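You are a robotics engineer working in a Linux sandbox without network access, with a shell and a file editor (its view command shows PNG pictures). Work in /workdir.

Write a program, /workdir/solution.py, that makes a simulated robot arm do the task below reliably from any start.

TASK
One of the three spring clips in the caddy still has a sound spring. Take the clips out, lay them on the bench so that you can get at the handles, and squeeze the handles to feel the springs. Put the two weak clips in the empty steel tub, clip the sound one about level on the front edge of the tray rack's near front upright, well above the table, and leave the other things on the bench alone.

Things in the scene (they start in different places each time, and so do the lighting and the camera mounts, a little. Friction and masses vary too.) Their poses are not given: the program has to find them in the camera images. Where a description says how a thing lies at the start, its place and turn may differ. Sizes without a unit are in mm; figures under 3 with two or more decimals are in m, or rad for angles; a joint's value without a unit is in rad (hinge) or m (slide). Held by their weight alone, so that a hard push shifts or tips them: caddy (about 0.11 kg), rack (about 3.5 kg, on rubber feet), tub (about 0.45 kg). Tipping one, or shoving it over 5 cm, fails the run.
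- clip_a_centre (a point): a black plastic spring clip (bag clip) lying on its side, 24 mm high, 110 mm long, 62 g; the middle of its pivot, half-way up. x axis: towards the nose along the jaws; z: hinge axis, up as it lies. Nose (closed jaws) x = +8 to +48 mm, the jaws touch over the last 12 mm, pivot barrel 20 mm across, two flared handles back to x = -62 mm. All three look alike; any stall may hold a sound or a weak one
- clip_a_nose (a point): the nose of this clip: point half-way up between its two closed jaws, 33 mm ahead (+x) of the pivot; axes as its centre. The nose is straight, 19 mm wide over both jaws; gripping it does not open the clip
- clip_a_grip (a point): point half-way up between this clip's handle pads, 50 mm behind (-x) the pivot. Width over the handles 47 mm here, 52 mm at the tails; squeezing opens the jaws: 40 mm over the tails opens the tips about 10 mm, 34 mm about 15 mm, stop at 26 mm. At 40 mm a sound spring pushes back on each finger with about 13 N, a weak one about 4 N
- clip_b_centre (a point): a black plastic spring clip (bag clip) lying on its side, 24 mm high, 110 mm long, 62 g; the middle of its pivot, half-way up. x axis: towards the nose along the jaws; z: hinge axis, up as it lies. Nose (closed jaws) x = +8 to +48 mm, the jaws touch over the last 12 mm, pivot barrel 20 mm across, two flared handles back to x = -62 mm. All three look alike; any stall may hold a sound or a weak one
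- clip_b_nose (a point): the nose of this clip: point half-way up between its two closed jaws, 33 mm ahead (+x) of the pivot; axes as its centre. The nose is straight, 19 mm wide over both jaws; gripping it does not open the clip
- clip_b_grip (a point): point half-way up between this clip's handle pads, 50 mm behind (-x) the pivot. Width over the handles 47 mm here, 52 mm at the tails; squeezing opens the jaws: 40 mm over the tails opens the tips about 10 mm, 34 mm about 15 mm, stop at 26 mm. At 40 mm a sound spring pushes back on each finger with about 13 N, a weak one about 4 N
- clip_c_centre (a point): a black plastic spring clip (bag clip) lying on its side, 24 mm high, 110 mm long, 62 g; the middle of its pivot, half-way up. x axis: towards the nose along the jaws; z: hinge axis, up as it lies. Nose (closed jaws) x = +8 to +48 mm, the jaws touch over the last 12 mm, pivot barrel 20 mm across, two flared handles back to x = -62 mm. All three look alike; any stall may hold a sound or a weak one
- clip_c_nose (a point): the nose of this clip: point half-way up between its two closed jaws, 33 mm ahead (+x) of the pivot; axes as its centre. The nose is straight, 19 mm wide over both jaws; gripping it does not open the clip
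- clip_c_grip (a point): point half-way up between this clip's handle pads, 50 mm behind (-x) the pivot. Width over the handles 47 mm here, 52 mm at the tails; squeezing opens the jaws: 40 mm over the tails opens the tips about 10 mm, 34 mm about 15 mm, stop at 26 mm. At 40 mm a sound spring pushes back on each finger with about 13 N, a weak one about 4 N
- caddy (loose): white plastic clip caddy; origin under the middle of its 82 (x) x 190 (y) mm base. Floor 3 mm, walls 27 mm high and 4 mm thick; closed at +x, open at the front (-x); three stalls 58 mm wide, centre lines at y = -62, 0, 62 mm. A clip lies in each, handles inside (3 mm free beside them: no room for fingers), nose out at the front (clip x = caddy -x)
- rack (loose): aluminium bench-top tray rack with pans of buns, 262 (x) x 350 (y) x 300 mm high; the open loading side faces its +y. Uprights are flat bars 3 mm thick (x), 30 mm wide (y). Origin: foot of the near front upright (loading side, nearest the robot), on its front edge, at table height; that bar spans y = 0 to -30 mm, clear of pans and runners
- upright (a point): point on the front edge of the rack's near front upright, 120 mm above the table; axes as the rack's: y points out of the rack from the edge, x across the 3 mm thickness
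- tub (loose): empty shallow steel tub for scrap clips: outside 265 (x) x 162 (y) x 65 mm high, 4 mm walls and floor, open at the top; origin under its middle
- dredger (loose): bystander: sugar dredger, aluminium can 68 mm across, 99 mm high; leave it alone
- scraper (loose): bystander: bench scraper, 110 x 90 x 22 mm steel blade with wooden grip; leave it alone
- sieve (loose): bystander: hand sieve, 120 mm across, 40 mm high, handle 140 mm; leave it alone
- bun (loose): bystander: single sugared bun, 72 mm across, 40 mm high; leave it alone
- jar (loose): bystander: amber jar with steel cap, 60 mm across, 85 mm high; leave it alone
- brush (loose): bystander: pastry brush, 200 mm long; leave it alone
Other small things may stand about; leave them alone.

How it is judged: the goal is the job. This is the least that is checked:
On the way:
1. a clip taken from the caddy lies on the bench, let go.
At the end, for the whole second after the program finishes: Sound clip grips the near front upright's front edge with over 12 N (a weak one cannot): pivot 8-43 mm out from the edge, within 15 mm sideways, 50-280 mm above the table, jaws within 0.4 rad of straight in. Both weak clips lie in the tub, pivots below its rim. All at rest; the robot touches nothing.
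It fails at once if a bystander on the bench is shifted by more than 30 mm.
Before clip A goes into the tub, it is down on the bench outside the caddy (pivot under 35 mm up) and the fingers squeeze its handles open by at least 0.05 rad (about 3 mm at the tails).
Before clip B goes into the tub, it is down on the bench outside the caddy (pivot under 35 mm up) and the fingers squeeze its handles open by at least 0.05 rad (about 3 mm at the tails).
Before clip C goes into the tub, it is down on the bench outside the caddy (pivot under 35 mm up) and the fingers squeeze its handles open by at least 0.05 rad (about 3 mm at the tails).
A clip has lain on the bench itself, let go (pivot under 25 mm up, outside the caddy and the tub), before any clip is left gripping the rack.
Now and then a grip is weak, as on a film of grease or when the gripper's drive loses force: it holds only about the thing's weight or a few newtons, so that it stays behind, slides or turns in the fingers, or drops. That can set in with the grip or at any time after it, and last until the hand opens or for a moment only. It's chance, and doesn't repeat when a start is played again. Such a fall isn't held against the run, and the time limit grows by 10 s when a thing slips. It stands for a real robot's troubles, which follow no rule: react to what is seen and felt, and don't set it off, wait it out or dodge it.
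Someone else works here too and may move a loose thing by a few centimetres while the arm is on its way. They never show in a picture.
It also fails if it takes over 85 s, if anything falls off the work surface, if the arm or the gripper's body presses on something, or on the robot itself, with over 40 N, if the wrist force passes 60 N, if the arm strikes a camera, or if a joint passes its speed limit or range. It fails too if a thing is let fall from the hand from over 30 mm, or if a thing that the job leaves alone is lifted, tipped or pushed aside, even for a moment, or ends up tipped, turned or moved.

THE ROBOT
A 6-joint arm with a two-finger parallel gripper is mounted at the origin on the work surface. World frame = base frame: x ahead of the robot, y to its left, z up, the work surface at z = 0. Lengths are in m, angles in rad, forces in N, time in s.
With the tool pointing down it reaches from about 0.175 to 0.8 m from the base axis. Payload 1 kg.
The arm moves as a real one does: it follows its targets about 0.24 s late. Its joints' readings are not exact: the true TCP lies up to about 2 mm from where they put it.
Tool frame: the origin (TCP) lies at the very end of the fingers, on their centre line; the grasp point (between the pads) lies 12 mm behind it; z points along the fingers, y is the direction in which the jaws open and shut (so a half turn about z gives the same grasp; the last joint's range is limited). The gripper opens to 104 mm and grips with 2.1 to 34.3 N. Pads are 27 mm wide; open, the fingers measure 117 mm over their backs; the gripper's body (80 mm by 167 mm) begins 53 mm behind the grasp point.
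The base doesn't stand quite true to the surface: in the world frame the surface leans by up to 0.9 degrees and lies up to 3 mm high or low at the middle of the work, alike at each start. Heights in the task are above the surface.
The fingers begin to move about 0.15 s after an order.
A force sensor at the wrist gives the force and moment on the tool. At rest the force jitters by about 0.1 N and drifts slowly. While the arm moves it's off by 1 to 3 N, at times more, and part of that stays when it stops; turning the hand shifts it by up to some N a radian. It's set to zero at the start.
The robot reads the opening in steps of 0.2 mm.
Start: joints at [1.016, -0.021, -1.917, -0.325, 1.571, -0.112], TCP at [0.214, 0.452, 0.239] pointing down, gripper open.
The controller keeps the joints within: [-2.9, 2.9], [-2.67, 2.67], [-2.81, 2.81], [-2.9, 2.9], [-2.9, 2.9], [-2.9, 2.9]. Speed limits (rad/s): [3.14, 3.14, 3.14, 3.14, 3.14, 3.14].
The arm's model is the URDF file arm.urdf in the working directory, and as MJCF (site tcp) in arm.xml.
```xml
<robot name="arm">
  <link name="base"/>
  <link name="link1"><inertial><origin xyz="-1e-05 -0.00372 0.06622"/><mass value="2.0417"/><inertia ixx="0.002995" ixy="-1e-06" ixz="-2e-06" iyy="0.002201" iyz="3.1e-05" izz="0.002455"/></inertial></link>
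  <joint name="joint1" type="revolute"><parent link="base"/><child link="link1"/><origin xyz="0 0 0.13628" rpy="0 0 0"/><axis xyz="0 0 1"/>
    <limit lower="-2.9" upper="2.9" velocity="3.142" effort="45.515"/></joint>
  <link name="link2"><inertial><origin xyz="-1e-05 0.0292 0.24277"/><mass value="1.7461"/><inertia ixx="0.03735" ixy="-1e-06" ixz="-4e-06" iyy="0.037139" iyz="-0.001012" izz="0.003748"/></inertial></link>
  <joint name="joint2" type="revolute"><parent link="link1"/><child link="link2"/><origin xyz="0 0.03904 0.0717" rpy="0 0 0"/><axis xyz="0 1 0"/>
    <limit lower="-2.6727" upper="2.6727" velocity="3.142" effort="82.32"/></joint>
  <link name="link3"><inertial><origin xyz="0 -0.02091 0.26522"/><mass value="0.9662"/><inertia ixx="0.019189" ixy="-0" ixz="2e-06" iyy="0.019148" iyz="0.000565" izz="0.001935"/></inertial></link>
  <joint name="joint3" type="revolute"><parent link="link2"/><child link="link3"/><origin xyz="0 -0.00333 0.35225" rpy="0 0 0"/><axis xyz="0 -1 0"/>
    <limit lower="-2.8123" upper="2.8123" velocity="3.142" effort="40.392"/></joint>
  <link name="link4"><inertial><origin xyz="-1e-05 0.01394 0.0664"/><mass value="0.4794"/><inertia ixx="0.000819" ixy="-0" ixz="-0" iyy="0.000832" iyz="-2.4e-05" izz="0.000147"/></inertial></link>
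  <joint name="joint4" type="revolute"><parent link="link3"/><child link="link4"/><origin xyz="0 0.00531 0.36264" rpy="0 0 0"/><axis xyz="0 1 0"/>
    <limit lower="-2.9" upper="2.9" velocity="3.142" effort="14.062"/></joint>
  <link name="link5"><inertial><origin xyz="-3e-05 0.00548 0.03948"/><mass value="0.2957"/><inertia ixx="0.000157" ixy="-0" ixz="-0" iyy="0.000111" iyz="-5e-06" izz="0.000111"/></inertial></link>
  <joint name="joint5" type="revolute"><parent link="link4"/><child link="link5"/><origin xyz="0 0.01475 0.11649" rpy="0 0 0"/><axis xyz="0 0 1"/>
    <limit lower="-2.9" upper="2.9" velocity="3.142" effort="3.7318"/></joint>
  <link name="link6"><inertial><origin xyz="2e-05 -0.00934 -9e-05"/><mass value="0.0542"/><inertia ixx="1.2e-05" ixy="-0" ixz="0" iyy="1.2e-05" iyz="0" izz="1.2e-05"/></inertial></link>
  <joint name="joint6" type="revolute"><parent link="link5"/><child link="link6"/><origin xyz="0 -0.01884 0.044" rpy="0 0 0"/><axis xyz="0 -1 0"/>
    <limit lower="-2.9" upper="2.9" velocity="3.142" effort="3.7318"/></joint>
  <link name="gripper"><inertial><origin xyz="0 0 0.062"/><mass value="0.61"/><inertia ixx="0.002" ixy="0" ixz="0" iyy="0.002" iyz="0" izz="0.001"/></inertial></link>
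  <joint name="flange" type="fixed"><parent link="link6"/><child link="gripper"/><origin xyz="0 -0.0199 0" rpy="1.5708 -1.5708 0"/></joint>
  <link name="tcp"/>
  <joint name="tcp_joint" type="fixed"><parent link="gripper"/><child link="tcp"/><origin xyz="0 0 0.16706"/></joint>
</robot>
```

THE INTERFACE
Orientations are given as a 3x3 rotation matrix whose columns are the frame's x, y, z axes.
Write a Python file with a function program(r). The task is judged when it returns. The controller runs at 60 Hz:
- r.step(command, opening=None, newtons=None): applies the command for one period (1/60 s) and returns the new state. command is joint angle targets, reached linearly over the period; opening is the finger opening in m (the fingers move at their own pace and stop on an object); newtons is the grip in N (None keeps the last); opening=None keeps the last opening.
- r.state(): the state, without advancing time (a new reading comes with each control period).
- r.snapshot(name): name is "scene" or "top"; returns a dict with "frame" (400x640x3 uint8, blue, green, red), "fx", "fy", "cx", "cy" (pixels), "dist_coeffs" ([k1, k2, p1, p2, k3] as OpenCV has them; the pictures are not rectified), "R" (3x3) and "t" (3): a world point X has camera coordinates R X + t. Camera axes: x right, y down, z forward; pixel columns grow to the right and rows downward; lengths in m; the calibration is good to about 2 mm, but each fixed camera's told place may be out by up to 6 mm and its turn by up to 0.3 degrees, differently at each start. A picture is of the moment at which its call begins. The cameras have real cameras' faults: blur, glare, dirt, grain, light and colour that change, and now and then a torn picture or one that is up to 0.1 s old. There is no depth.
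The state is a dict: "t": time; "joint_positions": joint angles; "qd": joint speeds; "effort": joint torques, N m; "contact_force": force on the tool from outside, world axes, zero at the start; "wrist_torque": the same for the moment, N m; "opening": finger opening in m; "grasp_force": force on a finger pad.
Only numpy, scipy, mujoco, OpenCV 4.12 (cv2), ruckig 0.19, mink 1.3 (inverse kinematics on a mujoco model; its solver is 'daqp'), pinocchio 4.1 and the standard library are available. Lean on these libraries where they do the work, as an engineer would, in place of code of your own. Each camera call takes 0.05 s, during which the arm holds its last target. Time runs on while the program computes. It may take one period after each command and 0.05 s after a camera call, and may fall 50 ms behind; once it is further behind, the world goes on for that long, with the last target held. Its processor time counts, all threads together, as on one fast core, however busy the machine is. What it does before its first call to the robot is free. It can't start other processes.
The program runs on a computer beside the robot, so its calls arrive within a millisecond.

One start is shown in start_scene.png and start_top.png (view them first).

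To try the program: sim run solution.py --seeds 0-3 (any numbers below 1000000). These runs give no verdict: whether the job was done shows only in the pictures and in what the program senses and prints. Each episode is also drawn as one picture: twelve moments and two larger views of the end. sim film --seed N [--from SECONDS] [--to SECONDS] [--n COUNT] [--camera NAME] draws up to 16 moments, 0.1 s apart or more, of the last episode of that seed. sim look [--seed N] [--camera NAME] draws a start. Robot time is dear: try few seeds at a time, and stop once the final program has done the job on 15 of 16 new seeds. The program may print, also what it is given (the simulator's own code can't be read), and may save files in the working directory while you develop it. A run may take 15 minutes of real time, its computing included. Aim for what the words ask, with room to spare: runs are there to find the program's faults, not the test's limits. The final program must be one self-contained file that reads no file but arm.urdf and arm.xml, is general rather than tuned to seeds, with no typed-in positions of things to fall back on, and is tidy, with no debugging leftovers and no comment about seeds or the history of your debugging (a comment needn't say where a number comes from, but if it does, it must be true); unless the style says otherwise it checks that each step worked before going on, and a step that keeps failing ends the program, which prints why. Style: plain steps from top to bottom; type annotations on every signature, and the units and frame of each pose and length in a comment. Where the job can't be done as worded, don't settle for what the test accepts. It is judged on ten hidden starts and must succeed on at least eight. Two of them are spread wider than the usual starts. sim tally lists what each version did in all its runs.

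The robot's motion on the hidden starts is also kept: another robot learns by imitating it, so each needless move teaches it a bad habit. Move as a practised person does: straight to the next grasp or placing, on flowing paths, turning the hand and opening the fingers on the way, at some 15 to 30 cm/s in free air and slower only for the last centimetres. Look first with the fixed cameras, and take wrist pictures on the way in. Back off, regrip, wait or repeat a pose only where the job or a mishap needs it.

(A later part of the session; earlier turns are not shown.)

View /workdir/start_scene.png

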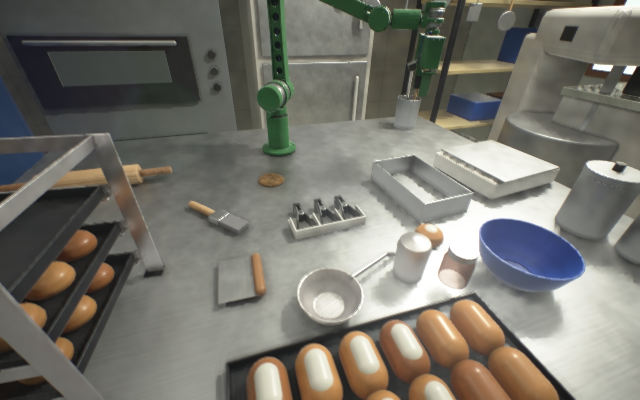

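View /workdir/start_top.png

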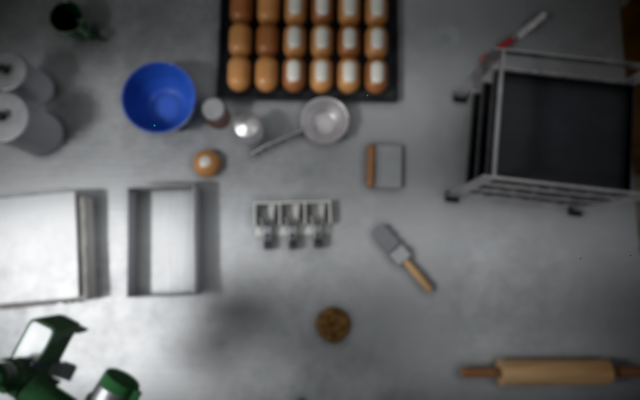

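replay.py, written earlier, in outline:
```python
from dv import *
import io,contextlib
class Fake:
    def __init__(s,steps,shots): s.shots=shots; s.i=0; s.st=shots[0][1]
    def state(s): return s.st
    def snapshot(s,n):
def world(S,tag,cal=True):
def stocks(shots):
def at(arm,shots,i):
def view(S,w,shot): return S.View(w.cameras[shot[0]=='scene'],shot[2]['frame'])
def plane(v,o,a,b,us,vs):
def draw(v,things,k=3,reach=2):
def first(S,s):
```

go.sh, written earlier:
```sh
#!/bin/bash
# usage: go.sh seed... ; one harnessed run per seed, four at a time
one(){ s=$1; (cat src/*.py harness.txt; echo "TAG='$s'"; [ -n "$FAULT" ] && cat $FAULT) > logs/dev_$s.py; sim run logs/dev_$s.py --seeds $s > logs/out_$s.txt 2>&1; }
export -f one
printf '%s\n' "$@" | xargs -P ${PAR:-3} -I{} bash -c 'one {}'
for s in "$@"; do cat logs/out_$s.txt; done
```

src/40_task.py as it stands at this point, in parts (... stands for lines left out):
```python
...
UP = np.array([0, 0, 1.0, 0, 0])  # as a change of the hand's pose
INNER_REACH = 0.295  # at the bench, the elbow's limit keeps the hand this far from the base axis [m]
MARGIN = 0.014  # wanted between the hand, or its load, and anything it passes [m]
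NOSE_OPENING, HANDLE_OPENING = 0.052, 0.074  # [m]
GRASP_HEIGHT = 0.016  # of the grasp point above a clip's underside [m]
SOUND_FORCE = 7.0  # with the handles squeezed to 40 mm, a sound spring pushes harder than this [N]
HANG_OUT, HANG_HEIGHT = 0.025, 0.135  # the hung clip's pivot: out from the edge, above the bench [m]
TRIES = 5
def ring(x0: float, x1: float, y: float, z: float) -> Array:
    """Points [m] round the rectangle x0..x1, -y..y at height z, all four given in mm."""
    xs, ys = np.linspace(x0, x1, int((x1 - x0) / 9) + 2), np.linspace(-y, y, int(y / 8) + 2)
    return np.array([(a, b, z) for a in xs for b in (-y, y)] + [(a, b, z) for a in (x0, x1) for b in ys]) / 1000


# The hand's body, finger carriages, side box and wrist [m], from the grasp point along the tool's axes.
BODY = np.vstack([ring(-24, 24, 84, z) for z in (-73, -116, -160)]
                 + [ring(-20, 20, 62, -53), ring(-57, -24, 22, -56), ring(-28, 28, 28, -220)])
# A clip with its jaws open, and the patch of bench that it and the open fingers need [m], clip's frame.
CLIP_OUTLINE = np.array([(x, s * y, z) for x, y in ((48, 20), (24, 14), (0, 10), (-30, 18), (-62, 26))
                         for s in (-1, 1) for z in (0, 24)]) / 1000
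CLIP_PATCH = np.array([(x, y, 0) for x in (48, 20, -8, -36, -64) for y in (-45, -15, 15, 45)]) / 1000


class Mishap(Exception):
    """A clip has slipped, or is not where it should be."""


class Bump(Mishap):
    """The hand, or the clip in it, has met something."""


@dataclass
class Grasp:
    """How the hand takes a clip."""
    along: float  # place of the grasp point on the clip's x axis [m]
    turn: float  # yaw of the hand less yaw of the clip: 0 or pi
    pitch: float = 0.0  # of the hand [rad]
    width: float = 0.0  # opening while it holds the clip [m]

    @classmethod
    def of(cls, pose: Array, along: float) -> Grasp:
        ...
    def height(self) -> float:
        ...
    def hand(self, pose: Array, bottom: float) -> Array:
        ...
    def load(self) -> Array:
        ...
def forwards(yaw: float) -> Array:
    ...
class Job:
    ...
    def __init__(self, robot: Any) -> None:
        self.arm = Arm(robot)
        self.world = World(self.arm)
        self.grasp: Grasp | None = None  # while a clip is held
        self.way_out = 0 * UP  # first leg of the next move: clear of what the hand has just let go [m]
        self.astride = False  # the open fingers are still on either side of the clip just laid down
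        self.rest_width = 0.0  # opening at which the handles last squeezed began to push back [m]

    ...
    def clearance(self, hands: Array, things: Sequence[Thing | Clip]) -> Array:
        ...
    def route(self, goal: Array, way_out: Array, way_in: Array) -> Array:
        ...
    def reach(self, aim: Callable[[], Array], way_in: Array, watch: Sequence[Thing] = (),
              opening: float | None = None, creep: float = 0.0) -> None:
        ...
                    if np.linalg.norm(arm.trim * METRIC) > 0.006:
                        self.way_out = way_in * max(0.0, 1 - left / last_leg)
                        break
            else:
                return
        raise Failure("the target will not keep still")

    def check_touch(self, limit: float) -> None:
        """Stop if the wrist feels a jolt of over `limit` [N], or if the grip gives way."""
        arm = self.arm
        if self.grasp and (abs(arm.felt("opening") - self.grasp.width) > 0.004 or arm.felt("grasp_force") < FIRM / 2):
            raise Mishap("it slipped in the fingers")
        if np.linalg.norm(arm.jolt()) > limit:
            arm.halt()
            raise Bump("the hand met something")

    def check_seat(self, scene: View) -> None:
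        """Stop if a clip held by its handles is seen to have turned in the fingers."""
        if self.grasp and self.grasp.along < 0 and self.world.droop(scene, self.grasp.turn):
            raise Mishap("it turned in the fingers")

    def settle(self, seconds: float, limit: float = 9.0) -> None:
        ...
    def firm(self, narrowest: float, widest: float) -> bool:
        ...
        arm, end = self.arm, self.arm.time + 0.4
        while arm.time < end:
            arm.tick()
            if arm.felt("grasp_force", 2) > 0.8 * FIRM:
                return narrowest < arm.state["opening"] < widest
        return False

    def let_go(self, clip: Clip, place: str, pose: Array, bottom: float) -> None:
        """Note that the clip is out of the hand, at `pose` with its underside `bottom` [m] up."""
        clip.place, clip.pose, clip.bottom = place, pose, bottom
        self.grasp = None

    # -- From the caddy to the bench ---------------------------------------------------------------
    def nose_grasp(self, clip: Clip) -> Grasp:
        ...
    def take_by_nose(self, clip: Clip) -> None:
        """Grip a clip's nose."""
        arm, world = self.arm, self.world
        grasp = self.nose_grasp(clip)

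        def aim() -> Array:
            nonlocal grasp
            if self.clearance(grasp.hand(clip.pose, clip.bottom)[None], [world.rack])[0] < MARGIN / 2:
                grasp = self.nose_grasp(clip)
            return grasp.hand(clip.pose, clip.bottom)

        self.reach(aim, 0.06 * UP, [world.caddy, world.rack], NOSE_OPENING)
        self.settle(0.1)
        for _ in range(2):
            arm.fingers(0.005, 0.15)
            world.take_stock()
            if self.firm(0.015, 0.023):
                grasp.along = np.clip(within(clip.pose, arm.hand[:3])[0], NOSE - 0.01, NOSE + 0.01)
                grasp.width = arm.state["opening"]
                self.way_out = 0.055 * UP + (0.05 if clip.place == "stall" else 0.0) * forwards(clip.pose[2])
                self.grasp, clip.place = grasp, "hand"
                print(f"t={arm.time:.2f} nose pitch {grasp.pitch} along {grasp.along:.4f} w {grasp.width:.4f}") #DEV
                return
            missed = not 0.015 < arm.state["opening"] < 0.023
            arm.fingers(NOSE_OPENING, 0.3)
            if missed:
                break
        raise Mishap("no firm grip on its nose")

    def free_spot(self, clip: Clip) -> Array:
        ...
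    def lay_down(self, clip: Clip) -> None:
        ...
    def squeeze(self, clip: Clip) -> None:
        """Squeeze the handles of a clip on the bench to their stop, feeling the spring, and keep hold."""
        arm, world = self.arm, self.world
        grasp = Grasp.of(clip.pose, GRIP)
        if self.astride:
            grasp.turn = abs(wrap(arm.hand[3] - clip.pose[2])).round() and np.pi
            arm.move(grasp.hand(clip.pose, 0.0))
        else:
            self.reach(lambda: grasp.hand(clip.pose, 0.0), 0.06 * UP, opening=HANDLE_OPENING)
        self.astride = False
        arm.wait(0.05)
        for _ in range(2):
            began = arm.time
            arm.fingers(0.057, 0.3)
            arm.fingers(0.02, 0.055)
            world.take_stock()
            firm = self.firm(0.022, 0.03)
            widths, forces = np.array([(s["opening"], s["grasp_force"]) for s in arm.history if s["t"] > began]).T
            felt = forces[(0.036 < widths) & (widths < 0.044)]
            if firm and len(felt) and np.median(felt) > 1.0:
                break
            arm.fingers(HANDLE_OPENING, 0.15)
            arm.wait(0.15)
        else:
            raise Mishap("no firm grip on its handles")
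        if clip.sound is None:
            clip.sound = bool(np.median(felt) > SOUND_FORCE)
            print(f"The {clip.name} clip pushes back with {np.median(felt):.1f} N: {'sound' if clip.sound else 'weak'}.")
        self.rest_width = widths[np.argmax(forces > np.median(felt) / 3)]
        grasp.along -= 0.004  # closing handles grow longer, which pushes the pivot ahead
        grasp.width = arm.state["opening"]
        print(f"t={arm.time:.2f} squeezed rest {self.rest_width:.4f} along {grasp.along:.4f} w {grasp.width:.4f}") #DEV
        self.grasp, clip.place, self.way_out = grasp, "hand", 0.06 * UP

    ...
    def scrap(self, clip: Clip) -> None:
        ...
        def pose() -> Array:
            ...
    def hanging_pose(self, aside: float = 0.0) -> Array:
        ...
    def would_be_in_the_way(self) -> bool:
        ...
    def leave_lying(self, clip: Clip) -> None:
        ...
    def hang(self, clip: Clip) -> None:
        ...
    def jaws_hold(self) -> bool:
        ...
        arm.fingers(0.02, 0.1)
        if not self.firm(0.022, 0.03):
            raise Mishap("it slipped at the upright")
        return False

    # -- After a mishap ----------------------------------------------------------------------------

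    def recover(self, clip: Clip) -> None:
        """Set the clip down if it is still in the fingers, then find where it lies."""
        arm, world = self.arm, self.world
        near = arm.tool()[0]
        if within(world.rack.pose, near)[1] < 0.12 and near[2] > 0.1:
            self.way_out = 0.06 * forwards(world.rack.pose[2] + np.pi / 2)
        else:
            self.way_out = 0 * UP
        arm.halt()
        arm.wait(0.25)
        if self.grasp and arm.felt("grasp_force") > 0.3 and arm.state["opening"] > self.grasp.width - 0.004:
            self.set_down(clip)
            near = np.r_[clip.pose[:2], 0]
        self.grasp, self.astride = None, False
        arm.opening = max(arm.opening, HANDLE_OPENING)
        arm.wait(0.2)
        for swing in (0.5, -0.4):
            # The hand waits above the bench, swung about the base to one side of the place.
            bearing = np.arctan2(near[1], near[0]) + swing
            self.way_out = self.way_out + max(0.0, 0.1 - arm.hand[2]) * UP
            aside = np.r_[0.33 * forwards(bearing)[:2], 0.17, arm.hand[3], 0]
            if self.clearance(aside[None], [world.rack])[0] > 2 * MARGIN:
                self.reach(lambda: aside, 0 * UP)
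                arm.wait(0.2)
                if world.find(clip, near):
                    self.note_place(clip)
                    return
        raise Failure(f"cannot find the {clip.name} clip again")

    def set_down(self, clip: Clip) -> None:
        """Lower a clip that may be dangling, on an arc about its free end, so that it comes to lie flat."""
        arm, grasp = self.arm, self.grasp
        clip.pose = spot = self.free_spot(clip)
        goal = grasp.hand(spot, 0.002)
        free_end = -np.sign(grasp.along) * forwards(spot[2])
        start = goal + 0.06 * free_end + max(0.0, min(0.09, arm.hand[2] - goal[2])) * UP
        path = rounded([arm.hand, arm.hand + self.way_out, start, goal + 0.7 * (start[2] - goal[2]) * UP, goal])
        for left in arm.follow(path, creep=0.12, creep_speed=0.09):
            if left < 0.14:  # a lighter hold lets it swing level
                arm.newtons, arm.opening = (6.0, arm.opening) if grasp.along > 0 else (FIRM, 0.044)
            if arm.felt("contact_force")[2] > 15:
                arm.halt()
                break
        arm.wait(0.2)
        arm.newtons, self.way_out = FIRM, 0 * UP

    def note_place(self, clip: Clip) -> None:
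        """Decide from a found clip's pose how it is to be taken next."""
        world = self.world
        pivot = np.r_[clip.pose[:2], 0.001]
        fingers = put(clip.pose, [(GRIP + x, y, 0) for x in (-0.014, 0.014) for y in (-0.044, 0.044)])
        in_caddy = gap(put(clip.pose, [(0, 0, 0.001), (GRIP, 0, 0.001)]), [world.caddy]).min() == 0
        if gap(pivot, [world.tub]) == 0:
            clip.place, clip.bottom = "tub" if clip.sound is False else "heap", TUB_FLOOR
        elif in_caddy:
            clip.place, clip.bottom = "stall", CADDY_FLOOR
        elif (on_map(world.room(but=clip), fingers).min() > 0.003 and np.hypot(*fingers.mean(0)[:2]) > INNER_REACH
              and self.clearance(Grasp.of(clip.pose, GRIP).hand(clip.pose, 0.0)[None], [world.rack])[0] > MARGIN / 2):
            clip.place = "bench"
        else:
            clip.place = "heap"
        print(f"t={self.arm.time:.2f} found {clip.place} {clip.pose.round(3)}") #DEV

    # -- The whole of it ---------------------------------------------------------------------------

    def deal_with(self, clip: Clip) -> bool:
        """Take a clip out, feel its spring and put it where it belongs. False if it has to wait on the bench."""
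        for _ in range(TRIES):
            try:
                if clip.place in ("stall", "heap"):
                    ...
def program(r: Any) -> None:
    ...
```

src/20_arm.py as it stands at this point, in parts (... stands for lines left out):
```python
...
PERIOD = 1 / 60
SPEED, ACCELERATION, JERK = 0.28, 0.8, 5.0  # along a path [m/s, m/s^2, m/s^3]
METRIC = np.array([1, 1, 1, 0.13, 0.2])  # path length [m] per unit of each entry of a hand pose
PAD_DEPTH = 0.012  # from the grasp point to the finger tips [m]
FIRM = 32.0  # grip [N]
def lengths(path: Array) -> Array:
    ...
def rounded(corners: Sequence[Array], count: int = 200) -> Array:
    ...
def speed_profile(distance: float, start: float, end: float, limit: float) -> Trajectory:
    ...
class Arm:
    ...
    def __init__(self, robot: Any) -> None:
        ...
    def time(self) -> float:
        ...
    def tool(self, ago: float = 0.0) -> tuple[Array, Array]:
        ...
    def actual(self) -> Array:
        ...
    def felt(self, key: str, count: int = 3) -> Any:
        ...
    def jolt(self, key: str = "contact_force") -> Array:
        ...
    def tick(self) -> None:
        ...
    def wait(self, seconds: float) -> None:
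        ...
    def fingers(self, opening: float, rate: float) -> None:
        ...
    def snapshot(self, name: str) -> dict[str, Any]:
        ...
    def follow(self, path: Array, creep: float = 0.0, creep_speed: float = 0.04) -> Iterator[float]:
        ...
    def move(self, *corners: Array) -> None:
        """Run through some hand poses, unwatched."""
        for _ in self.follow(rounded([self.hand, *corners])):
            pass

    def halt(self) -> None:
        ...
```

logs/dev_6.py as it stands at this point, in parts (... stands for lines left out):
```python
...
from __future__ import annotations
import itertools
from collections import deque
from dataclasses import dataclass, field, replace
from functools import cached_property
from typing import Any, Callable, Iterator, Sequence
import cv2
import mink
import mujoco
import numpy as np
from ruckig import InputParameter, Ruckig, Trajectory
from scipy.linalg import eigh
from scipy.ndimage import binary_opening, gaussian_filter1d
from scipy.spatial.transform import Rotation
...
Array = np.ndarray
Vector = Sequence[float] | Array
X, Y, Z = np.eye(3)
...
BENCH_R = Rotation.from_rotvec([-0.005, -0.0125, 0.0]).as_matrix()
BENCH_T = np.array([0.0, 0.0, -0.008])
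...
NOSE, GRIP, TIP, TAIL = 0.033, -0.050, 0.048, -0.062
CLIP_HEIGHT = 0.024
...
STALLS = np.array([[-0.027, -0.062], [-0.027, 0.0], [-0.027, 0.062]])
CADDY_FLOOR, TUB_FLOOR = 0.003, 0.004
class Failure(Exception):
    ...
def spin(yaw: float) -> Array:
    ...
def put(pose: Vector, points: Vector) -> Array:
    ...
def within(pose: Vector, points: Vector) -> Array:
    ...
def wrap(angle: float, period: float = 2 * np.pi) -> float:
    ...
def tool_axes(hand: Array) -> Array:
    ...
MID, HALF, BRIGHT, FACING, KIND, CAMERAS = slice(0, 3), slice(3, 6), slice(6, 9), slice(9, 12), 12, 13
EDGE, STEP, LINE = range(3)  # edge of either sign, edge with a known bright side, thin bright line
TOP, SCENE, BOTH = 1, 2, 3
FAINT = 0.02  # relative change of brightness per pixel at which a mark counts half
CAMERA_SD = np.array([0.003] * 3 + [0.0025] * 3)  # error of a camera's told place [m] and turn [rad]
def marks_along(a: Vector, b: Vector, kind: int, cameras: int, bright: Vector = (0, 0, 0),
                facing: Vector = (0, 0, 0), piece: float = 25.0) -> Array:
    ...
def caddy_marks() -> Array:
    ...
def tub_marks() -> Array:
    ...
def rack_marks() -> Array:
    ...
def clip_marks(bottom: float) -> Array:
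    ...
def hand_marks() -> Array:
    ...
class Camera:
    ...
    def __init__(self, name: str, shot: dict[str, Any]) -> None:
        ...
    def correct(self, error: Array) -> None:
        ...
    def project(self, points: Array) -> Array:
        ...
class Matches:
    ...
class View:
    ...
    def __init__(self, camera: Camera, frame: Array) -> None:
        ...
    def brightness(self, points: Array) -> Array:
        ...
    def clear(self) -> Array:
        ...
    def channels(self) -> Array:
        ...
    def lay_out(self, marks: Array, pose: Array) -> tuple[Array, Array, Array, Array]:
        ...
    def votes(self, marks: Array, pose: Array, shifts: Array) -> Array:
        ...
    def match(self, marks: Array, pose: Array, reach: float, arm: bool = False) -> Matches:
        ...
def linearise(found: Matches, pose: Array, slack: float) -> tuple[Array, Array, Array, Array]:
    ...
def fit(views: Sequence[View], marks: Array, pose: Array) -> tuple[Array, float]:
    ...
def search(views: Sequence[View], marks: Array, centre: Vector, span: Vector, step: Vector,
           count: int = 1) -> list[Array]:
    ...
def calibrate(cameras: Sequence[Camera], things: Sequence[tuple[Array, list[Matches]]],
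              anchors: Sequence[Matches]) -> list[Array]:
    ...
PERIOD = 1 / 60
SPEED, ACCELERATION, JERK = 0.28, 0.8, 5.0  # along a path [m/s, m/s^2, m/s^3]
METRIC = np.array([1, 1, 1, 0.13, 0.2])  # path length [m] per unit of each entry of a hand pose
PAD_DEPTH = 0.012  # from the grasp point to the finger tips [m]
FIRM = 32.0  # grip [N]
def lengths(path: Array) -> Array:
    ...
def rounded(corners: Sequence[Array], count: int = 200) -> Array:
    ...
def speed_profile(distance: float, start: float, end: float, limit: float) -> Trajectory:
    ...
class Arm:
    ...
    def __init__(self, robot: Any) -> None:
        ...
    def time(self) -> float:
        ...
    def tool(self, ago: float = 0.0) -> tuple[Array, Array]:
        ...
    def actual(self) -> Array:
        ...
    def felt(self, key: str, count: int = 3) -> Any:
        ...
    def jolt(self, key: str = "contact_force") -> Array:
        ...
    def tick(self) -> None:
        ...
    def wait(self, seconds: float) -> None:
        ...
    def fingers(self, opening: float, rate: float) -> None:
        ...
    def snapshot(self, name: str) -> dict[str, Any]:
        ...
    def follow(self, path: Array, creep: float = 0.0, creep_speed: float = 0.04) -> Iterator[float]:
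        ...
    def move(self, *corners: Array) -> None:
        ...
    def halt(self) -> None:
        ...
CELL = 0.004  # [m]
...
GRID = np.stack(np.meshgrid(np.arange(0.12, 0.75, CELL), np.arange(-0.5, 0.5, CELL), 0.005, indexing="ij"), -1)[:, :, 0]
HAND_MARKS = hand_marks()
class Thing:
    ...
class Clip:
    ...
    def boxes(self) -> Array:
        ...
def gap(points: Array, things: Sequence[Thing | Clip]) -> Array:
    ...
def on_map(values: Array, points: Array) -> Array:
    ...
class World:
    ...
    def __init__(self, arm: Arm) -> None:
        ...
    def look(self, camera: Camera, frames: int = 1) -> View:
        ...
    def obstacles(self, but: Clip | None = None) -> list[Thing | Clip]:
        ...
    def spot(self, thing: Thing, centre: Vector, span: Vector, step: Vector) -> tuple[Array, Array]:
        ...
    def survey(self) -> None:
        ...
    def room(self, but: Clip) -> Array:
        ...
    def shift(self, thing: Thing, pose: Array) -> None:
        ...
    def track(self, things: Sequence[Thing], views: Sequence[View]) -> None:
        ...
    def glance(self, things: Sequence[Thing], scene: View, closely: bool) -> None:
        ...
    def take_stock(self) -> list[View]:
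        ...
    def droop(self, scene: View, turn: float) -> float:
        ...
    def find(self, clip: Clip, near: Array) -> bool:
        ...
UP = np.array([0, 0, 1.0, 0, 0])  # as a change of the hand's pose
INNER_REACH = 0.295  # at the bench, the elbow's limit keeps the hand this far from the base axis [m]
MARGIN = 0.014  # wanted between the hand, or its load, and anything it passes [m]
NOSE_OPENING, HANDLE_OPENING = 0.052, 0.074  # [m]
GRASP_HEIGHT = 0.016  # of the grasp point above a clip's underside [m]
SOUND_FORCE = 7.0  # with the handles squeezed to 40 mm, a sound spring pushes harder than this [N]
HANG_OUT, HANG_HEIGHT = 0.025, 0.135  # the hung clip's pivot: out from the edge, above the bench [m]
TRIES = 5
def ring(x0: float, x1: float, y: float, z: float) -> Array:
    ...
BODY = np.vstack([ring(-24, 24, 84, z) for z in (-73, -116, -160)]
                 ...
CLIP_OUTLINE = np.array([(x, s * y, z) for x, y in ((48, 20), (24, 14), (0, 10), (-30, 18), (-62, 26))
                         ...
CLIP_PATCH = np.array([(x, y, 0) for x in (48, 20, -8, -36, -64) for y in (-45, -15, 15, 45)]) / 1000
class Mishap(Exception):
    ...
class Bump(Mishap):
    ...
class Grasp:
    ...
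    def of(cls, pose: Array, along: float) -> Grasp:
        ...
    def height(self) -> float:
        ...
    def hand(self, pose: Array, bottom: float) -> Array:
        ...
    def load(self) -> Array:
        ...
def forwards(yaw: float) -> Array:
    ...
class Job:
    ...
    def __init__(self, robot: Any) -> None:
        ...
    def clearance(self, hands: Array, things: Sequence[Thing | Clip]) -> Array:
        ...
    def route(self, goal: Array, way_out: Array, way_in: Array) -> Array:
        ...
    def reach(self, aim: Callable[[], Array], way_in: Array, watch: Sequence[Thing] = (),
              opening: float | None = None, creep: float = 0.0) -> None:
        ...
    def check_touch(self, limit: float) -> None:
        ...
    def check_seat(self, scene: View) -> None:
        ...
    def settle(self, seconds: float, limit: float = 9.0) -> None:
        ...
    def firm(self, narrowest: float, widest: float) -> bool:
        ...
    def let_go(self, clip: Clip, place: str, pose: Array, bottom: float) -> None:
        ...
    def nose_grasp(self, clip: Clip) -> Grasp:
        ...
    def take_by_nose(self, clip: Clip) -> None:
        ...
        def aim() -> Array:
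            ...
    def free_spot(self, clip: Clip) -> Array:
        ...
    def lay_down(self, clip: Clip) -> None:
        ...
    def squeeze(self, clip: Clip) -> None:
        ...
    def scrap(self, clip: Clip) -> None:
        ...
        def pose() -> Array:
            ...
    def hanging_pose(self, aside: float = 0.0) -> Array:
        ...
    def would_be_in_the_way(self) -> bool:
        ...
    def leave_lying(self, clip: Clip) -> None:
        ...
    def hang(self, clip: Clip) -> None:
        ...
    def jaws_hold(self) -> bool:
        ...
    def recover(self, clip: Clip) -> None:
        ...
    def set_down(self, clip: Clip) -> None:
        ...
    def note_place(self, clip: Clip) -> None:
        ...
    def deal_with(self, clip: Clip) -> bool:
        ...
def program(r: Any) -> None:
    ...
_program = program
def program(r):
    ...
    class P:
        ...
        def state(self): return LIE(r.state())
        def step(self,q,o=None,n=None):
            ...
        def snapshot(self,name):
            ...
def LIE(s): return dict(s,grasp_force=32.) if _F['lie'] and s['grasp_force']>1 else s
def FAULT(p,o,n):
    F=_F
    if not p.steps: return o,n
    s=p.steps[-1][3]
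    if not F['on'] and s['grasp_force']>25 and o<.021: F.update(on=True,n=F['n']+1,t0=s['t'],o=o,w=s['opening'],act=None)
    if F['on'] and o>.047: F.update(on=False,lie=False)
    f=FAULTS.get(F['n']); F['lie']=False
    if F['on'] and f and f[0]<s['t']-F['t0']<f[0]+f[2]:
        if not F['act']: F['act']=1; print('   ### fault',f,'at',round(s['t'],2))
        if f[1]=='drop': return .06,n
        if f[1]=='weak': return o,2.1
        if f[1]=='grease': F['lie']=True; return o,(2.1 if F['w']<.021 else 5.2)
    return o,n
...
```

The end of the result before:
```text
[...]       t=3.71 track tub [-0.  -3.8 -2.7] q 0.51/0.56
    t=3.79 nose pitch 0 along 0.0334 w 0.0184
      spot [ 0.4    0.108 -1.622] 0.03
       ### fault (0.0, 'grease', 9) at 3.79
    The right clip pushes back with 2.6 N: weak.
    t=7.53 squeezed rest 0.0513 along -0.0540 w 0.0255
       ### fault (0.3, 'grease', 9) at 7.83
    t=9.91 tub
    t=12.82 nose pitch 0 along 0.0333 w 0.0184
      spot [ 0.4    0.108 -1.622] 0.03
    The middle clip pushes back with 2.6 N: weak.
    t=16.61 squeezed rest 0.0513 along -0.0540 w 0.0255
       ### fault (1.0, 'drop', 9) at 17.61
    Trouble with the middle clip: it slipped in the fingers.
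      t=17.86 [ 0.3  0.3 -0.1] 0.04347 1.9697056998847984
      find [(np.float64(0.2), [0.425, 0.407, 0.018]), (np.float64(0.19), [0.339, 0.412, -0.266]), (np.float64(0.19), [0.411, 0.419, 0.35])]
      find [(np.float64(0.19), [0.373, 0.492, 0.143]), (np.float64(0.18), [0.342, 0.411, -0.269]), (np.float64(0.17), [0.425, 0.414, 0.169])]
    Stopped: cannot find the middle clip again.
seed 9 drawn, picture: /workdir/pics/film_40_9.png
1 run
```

```bash
cd /workdir; sim film --seed 7 --from 4 --to 9 --n 12; sim film --seed 9 --from 16.8 --to 20 --n 12; cat > t15.py <<'E'
from replay import *
S=mod(); ims=[]
def finds(shots): return [i for i in range(8,len(shots)-5) if [s[0] for s in shots[i:i+6]]==['top']*3+['scene']*3]
if __name__=='__main__':
  for tag,P in ((6,[.58,-.07,0]),(7,[.41,.07,0]),(9,[.42,.25,0])):
    with contextlib.redirect_stdout(io.StringIO()): steps,shots,arm,w=world(S,tag)
    for i in finds(shots):
        at(arm,shots,i); V=[w.look(c,3) for c in w.cameras]
        for v in V: ims.append(around(v,np.array(P),draw(v,[],3),200,3))
  cv2.imwrite('a.png',grid(ims,4))
E
python t15.py
```

View /workdir/a.png

```text
picture: /workdir/pics/part_0_7.png
picture: /workdir/pics/part_1_9.png
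```

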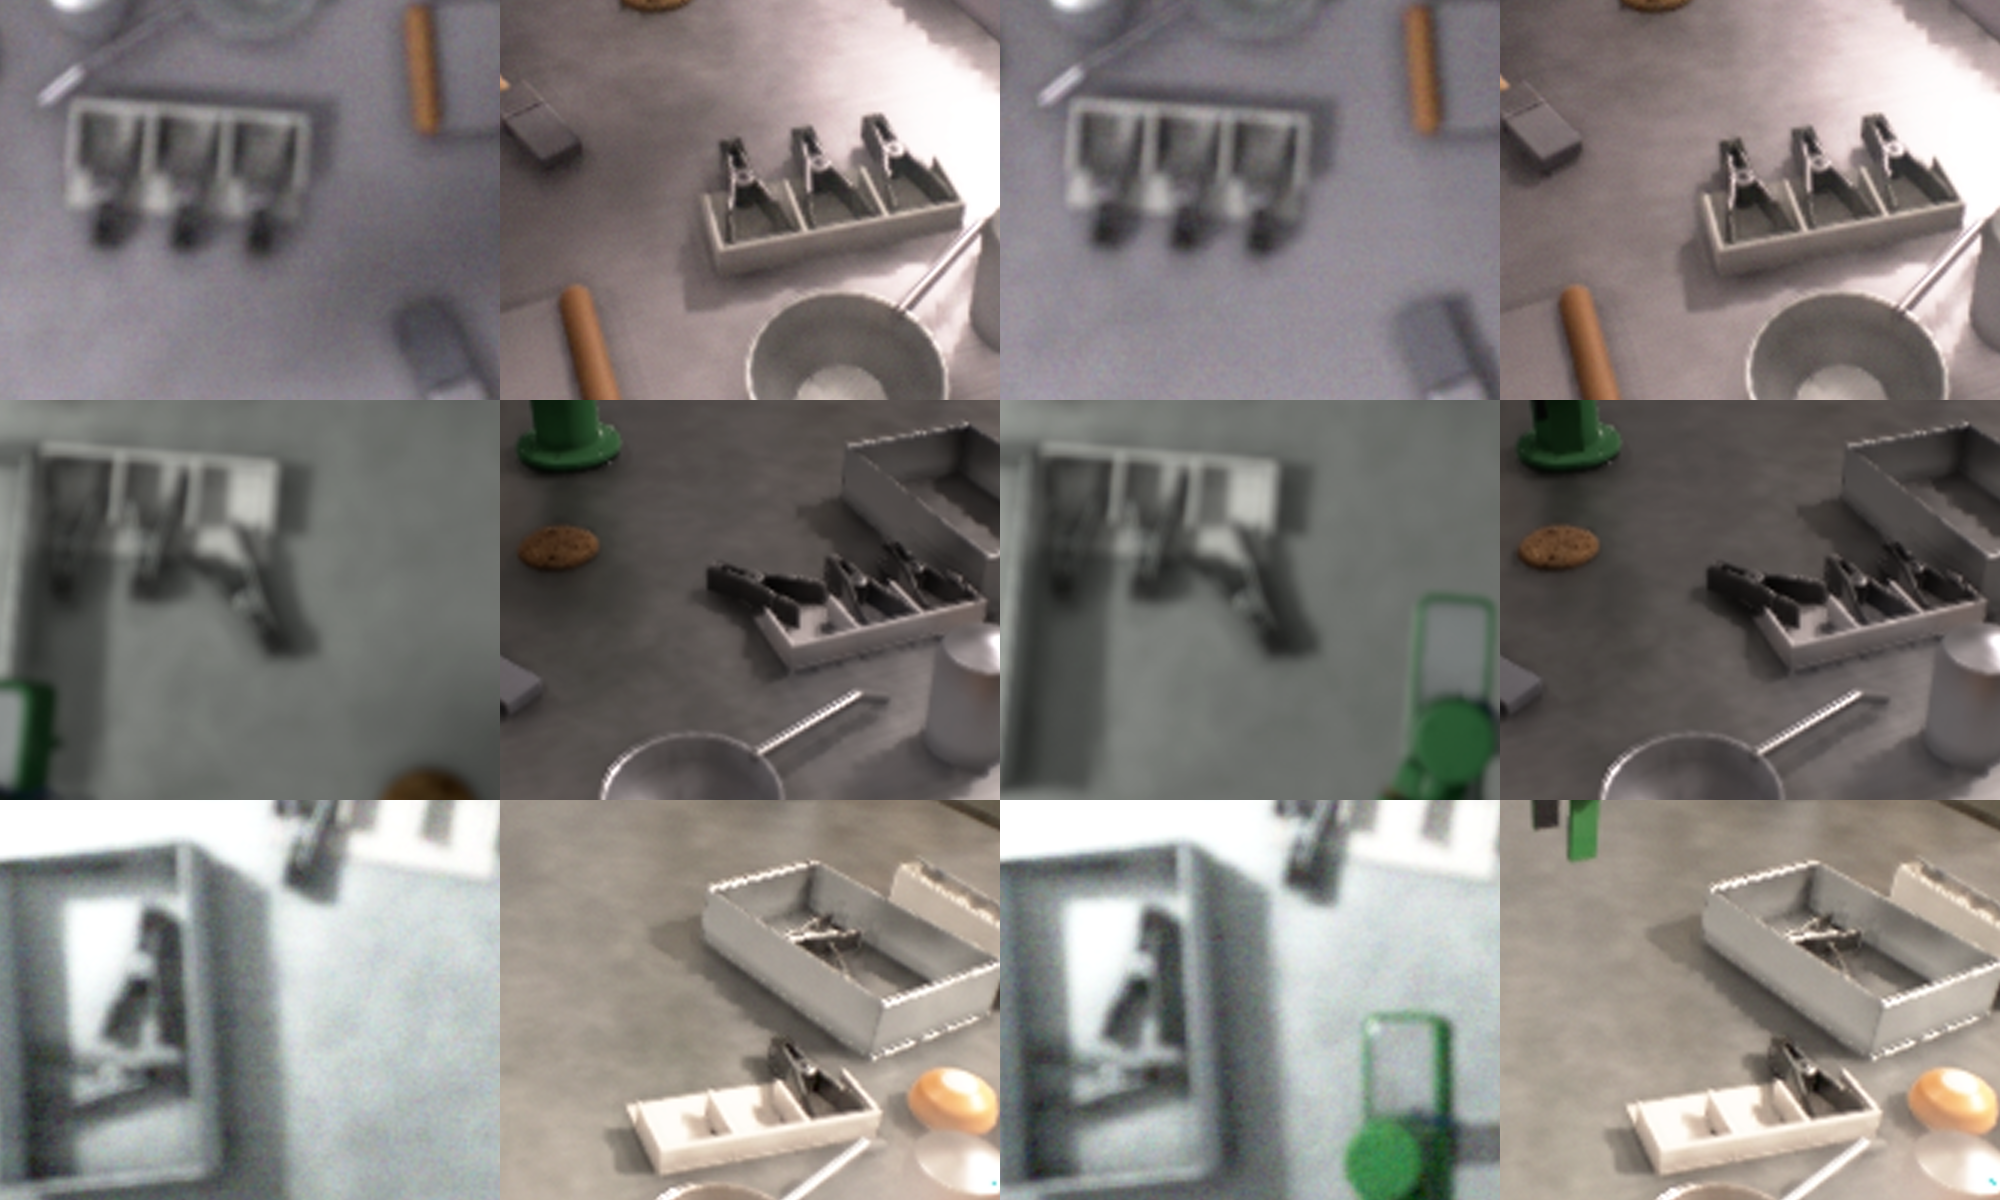

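```bash
cd /workdir; python - <<'E'
s=open('src/40_task.py').read()
a=s.index('    def recover('); b=s.index('    def note_place(')
s=s[:a]+'''    def recover(self, clip: Clip) -> None:
        """Set the clip down if it is still in the fingers, then find where it lies."""
        arm, world = self.arm, self.world
        near = arm.tool()[0]
        at_rack = within(world.rack.pose, near)[1] < 0.12 and near[2] > 0.1
        self.way_out = 0.06 * at_rack * forwards(world.rack.pose[2] + np.pi / 2)
        arm.halt()
        arm.wait(0.25)
        if self.grasp and arm.felt("grasp_force") > 0.3 and arm.state["opening"] > self.grasp.width - 0.004:
            if self.barely_lifted():
                self.put_back(clip)
                return
            self.set_down(clip)
            near = arm.tool()[0]
        if self.grasp:
            arm.opening = NOSE_OPENING if self.grasp.along > 0 else HANDLE_OPENING
        self.grasp, self.astride = None, False
        arm.wait(0.2)
        for swing in (0.6, -0.5):
            # To clear the view, the hand waits above the bench, swung about the base to one side.
            aside = np.r_[0.32 * forwards(np.arctan2(near[1], near[0]) + swing)[:2], 0.17, arm.hand[3], 0]
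            if self.clearance(aside[None], [world.rack])[0] > 2 * MARGIN:
                self.way_out = self.way_out + max(0.0, 0.1 - arm.hand[2]) * UP
                self.reach(lambda: aside, 0 * UP)
                arm.wait(0.2)
                if world.find(clip, near):
                    self.note_place(clip)
                    return
        raise Failure(f"cannot find the {clip.name} clip again")

    def barely_lifted(self) -> bool:
        """Is the hand still close to where it took the clip that it holds?"""
        return np.linalg.norm((self.arm.actual() - self.grasp.taken_at)[:3]) < 0.025

    def put_back(self, clip: Clip) -> None:
        """Return the held clip to where it lay, and open the fingers for a fresh grip."""
        arm, grasp = self.arm, self.grasp
        arm.move(grasp.taken_at)
        arm.wait(0.2)
        self.let_go(clip, grasp.taken_from, clip.pose, clip.bottom)
        arm.fingers(NOSE_OPENING if grasp.along > 0 else HANDLE_OPENING, 0.15)
        arm.wait(0.15)
        self.astride = True

    def set_down(self, clip: Clip) -> None:
        """Lower a clip that may be dangling, on an arc about its free end, so that it comes to lie flat."""
        arm, grasp = self.arm, self.grasp
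        goal = grasp.hand(spot := self.free_spot(clip), 0.002)
        arc = [goal]
        if np.hypot(*(arm.hand - goal)[:2]) > 0.02 or arm.hand[2] > 0.08:
            # High enough for a dangling clip to pass over the things on the way.
            high = 0.17 if gap(arm.hand[:3] * [1, 1, 0], [self.world.tub]) < 0.05 else 0.135
            start, free_end = arm.hand + self.way_out, -0.05 * np.sign(grasp.along) * forwards(spot[2])
            arc = [start, start + max(0.0, high - start[2]) * UP, goal + free_end + (high - goal[2]) * UP,
                   goal + free_end + 0.09 * UP, goal + 0.06 * UP, goal]
        for left in arm.follow(rounded([arm.hand, *arc]), creep=0.11, creep_speed=0.1):
            if left < 0.15:  # a lighter hold lets it swing level
                arm.newtons, arm.opening = (6.0, arm.opening) if grasp.along > 0 else (FIRM, 0.044)
            if arm.felt("contact_force")[2] > 15:
                arm.halt()
                break
        arm.wait(0.2)
        arm.newtons, self.way_out = FIRM, 0 * UP

'''+s[b:]
s=s.replace('''    width: float = 0.0  # opening while it holds the clip [m]
''','''    width: float = 0.0  # opening while it holds the clip [m]
    taken_at: Array | None = None  # hand pose at which the fingers closed
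    taken_from: str = ""  # the clip's place before that
''')
a=s.index('    def check_touch('); b=s.index('        if np.linalg.norm(arm.jolt())')
s=s[:a]+'''    def check_touch(self, limit: float) -> None:
        """Stop if the grip gives way, or if the wrist feels a jolt of over `limit` [N]."""
        arm, grasp = self.arm, self.grasp
        if grasp and abs(arm.felt("opening") - grasp.width) > 0.004:
            raise Mishap("it slipped in the fingers")
        # A clip that is well on its way by the nose is best laid down as planned, even from a weak grip.
        if grasp and arm.felt("grasp_force") < FIRM / 2 and (grasp.along < 0 or self.barely_lifted()):
            raise Mishap("the grip went weak")
'''+s[b:]
s=s.replace('''    def let_go(self''','''    def hold(self, clip: Clip, grasp: Grasp, way_out: Array) -> None:
        """Note that the clip is in the hand, and by which first leg [m] it is to leave."""
        self.grasp = replace(grasp, width=self.arm.state["opening"], taken_at=self.arm.hand, taken_from=clip.place)
        clip.place, self.way_out, self.astride = "hand", way_out, False

    def let_go(self''')
s=s.replace('''                grasp.width = arm.state["opening"]
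                self.way_out = 0.055 * UP + (0.05 if clip.place == "stall" else 0.0) * forwards(clip.pose[2])
                self.grasp, clip.place = grasp, "hand"
''','''                self.hold(clip, grasp, 0.055 * UP + 0.05 * (clip.place == "stall") * forwards(clip.pose[2]))
''')
s=s.replace('''        grasp.width = arm.state["opening"]
        print''','''        print''').replace('''        self.grasp, clip.place, self.way_out = grasp, "hand", 0.06 * UP
''','''        self.hold(clip, grasp, 0.06 * UP)
''').replace(" w {grasp.width:.4f}"," w {arm.state['opening']:.4f}")
s=s.replace('''        self.reach(aim, 0.06 * UP, [world.caddy, world.rack], NOSE_OPENING)
        self.settle(0.1)
        for _ in range(2):''','''        if not self.astride:
            self.reach(aim, 0.06 * UP, [world.caddy, world.rack], NOSE_OPENING)
            self.settle(0.1)
        for _ in range(2):''')
s=s.replace("# the open fingers are still on either side of the clip just laid down","# the open fingers are still on either side of the clip just let go")
open('src/40_task.py','w').write(s)
s=open('src/20_arm.py').read()
s=s.replace('''        for _ in self.follow(rounded([self.hand, *corners])):
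            pass''','''        path = rounded([self.hand, *corners])
        if lengths(path)[-1] > 1e-4:
            for _ in self.follow(path):
                pass''')
open('src/20_arm.py','w').write(s)
E
cat > drops.txt <<'E'

def _program(r):
    job=Job(r); w=job.world; w.survey(); rng=np.random.default_rng(int(TAG))
    for k,clip in enumerate(w.clips):
        try:
            job.take_by_nose(clip); job.lay_down(clip); job.squeeze(clip)
            g=job.grasp; goal=job.arm.hand.copy(); goal[:4]=[(.36,-.17,.13,1.5),(.34,.16,.12,1.6),(.4,.03,.09,.8)][k]
            job.reach(lambda:goal,0*UP); job.arm.wait(.3)
        except Mishap as e:
            print('trouble',e,job.arm.time)
        try: job.recover(clip)
        except Failure as e: print(e); clip.place='bench'; clip.pose=np.array([0.1,.5,0]); job.way_out=0*UP
E
python - <<'E'
h=open('/workdir/harness.txt').read()
h=h.replace("        if f[1]=='weak'","        if f[1]=='slide': return (o,2.1) if s['t']-F['t0']<f[0]+.25 else (.06,n)\n        if f[1]=='weak'")
open('/workdir/harness.txt','w').write(h)
E
for s in 11 12 13 15; do (cat drops.txt; echo "FAULTS={2:(0.75,'slide',9),3:(0.$((s%4+5)),'slide',9),5:(0.6,'slide',9)}") > faults/$s; done; FAULT=1 PAR=4 ./go.sh 11 12 13 15 | grep -v 'calib\|spot\|squeezed\|nose pitch'
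```

```text
seed 11: ran (36.48 s, 1.97 s of it while the program computed)
  peaks (forces smoothed over 0.04 s; joint_speed as a share of its limit): {'wrist_N': 25.0, 'joint_speed': 0.68}
  printed:
    The right clip pushes back with 2.6 N: weak.
       ### fault (0.75, 'slide', 9) at 8.81
    trouble it slipped in the fingers 8.8417
      find [(np.float64(0.2), [0.456, 0.007, 1.163]), (np.float64(0.18), [0.374, -0.009, -1.841]), (np.float64(0.18), [0.373, -0.013, -1.395])]
      find [(np.float64(0.21), [0.451, -0.041, 2.979]), (np.float64(0.17), [0.373, -0.014, -1.388]), (np.float64(0.17), [0.378, 0.006, 1.669])]
    cannot find the right clip again
       ### fault (0.8, 'slide', 9) at 19.34
    trouble it slipped in the fingers 19.8083
      find [(np.float64(0.27), [0.419, 0.046, -2.241]), (np.float64(0.22), [0.371, 0.008, 1.737]), (np.float64(0.21), [0.427, 0.034, -2.789])]
      find [(np.float64(0.24), [0.417, 0.044, -2.245]), (np.float64(0.23), [0.414, 0.025, 0.632]), (np.float64(0.21), [0.428, 0.034, -2.693])]
    cannot find the middle clip again
    trouble the hand met something 29.0167
      find [(np.float64(0.28), [0.404, 0.052, -2.184]), (np.float64(0.26), [0.42, 0.058, 0.897]), (np.float64(0.22), [0.419, 0.045, -1.854])]
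      find [(np.float64(0.3), [0.403, 0.047, -2.097]), (np.float64(0.28), [0.42, 0.058, 0.905]), (np.float64(0.23), [0.403, 0.061, 1.338])]
    cannot find the left clip again
seed 11 drawn, picture: /workdir/pics/film_44_11.png
1 run
seed 12: ran (31.09 s, 1.82 s of it while the program computed)
  peaks (forces smoothed over 0.04 s; joint_speed as a share of its limit): {'wrist_N': 8.85, 'joint_speed': 0.61}
  printed:
      t=4.08 track tub [-0.9 -2.4  0.9] q 0.35/0.41
    The right clip pushes back with 10.7 N: sound.
       ### fault (0.75, 'slide', 9) at 8.61
    trouble it slipped in the fingers 8.625
      find [(np.float64(0.4), [0.383, 0.041, -2.034]), (np.float64(0.26), [0.395, 0.052, 0.902]), (np.float64(0.25), [0.365, 0.044, -1.549])]
      find [(np.float64(0.39), [0.383, 0.04, -2.036]), (np.float64(0.27), [0.395, 0.053, 0.87]), (np.float64(0.22), [0.368, 0.061, 1.319])]
    cannot find the right clip again
       ### fault (0.5, 'slide', 9) at 16.64
    trouble it slipped in the fingers 17.0917
      find [(np.float64(0.39), [0.383, 0.041, -2.022]), (np.float64(0.27), [0.395, 0.055, 0.864]), (np.float64(0.23), [0.389, 0.039, -2.203])]
      find [(np.float64(0.39), [0.383, 0.04, -2.021]), (np.float64(0.3), [0.396, 0.055, 0.858]), (np.float64(0.22), [0.434, 0.131, -2.613])]
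    cannot find the middle clip again
    trouble the hand met something 24.1667
      find [(np.float64(0.4), [0.382, 0.039, -2.063]), (np.float64(0.28), [0.395, 0.053, 0.78]), (np.float64(0.26), [0.53, 0.15, -0.084])]
      find [(np.float64(0.39), [0.382, 0.039, -2.063]), (np.float64(0.3), [0.395, 0.053, 0.786]), (np.float64(0.25), [0.53, 0.15, -0.08])]
    cannot find the left clip again
seed 12 drawn, picture: /workdir/pics/film_43_12.png
1 run
seed 13: ran (28.47 s, 1.48 s of it while the program computed)
  peaks (forces smoothed over 0.04 s; joint_speed as a share of its limit): {'wrist_N': 25.03, 'joint_speed': 0.7}
  printed:
      t=4.19 search tub [ 0.4 -3.4  0.2] q 0.29->0.32/0.42
      t=4.19 track tub [ 0.4 -3.4  0.2] q 0.32/0.42
    The right clip pushes back with 10.7 N: sound.
       ### fault (0.75, 'slide', 9) at 8.81
    trouble it slipped in the fingers 8.825
      find [(np.float64(0.37), [0.415, 0.056, -2.114]), (np.float64(0.29), [0.551, 0.118, 2.432]), (np.float64(0.17), [0.424, 0.045, -2.517])]
      find [(np.float64(0.39), [0.415, 0.055, -2.112]), (np.float64(0.16), [0.434, 0.06, 0.973]), (np.float64(0.15), [0.385, 0.223, 0.318])]
    cannot find the right clip again
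       ### fault (0.6, 'slide', 9) at 17.11
    trouble it slipped in the fingers 17.575
      find [(np.float64(0.22), [0.424, 0.051, -2.403]), (np.float64(0.21), [0.497, 0.104, 0.338]), (np.float64(0.2), [0.41, 0.056, -1.996])]
      find [(np.float64(0.27), [0.419, 0.055, -2.16]), (np.float64(0.21), [0.459, 0.125, -2.825]), (np.float64(0.16), [0.496, 0.102, 0.328])]
    cannot find the middle clip again
      t=25.20 search caddy [  0.9  -1.3 -59. ] q 0.44->0.44/0.65
      t=25.20 search tub [-0.3  1.3  2.1] q 0.25->0.25/0.42
    trouble the hand met something 25.7
seed 13 drawn, picture: /workdir/pics/film_41_13.png
1 run
seed 15: ran (37.78 s, 1.66 s of it while the program computed)
  peaks (forces smoothed over 0.04 s; joint_speed as a share of its limit): {'wrist_N': 22.37, 'joint_speed': 0.67}
  printed:
      t=4.31 track tub [-0.2 -2.5  0.2] q 0.49/0.50
    The right clip pushes back with 2.6 N: weak.
       ### fault (0.75, 'slide', 9) at 9.03
    trouble it slipped in the fingers 9.0583
      find [(np.float64(0.2), [0.431, 0.042, 1.746]), (np.float64(0.16), [0.427, 0.023, -1.513]), (np.float64(0.16), [0.304, 0.262, -0.08])]
      find [(np.float64(0.2), [0.431, 0.042, 1.734]), (np.float64(0.17), [0.426, 0.023, -1.502]), (np.float64(0.15), [0.334, 0.263, 0.069])]
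    cannot find the right clip again
       ### fault (0.8, 'slide', 9) at 20.05
    trouble it slipped in the fingers 20.5167
      find [(np.float64(0.4), [0.507, 0.081, -2.437]), (np.float64(0.23), [0.429, 0.042, 1.813]), (np.float64(0.22), [0.516, 0.065, -2.913])]
      find [(np.float64(0.39), [0.508, 0.081, -2.436]), (np.float64(0.24), [0.429, 0.042, 1.804]), (np.float64(0.23), [0.516, 0.065, -2.92])]
    cannot find the middle clip again
    trouble the hand met something 30.25
      t=33.70 search caddy [ 0.3  0.3 -4.8] q 0.38->0.37/0.58
      find [(np.float64(0.35), [0.483, 0.147, -1.786]), (np.float64(0.31), [0.494, 0.079, -2.487]), (np.float64(0.27), [0.499, 0.159, 1.331])]
      t=36.12 search caddy [ 0.1 -0.1 -1.5] q 0.38->0.37/0.58
      find [(np.float64(0.34), [0.483, 0.147, -1.789]), (np.float64(0.31), [0.494, 0.079, -2.487]), (np.float64(0.29), [0.478, 0.09, -1.991])]
    cannot find the left clip again
seed 15 drawn, picture: /workdir/pics/film_42_15.png
1 run
```

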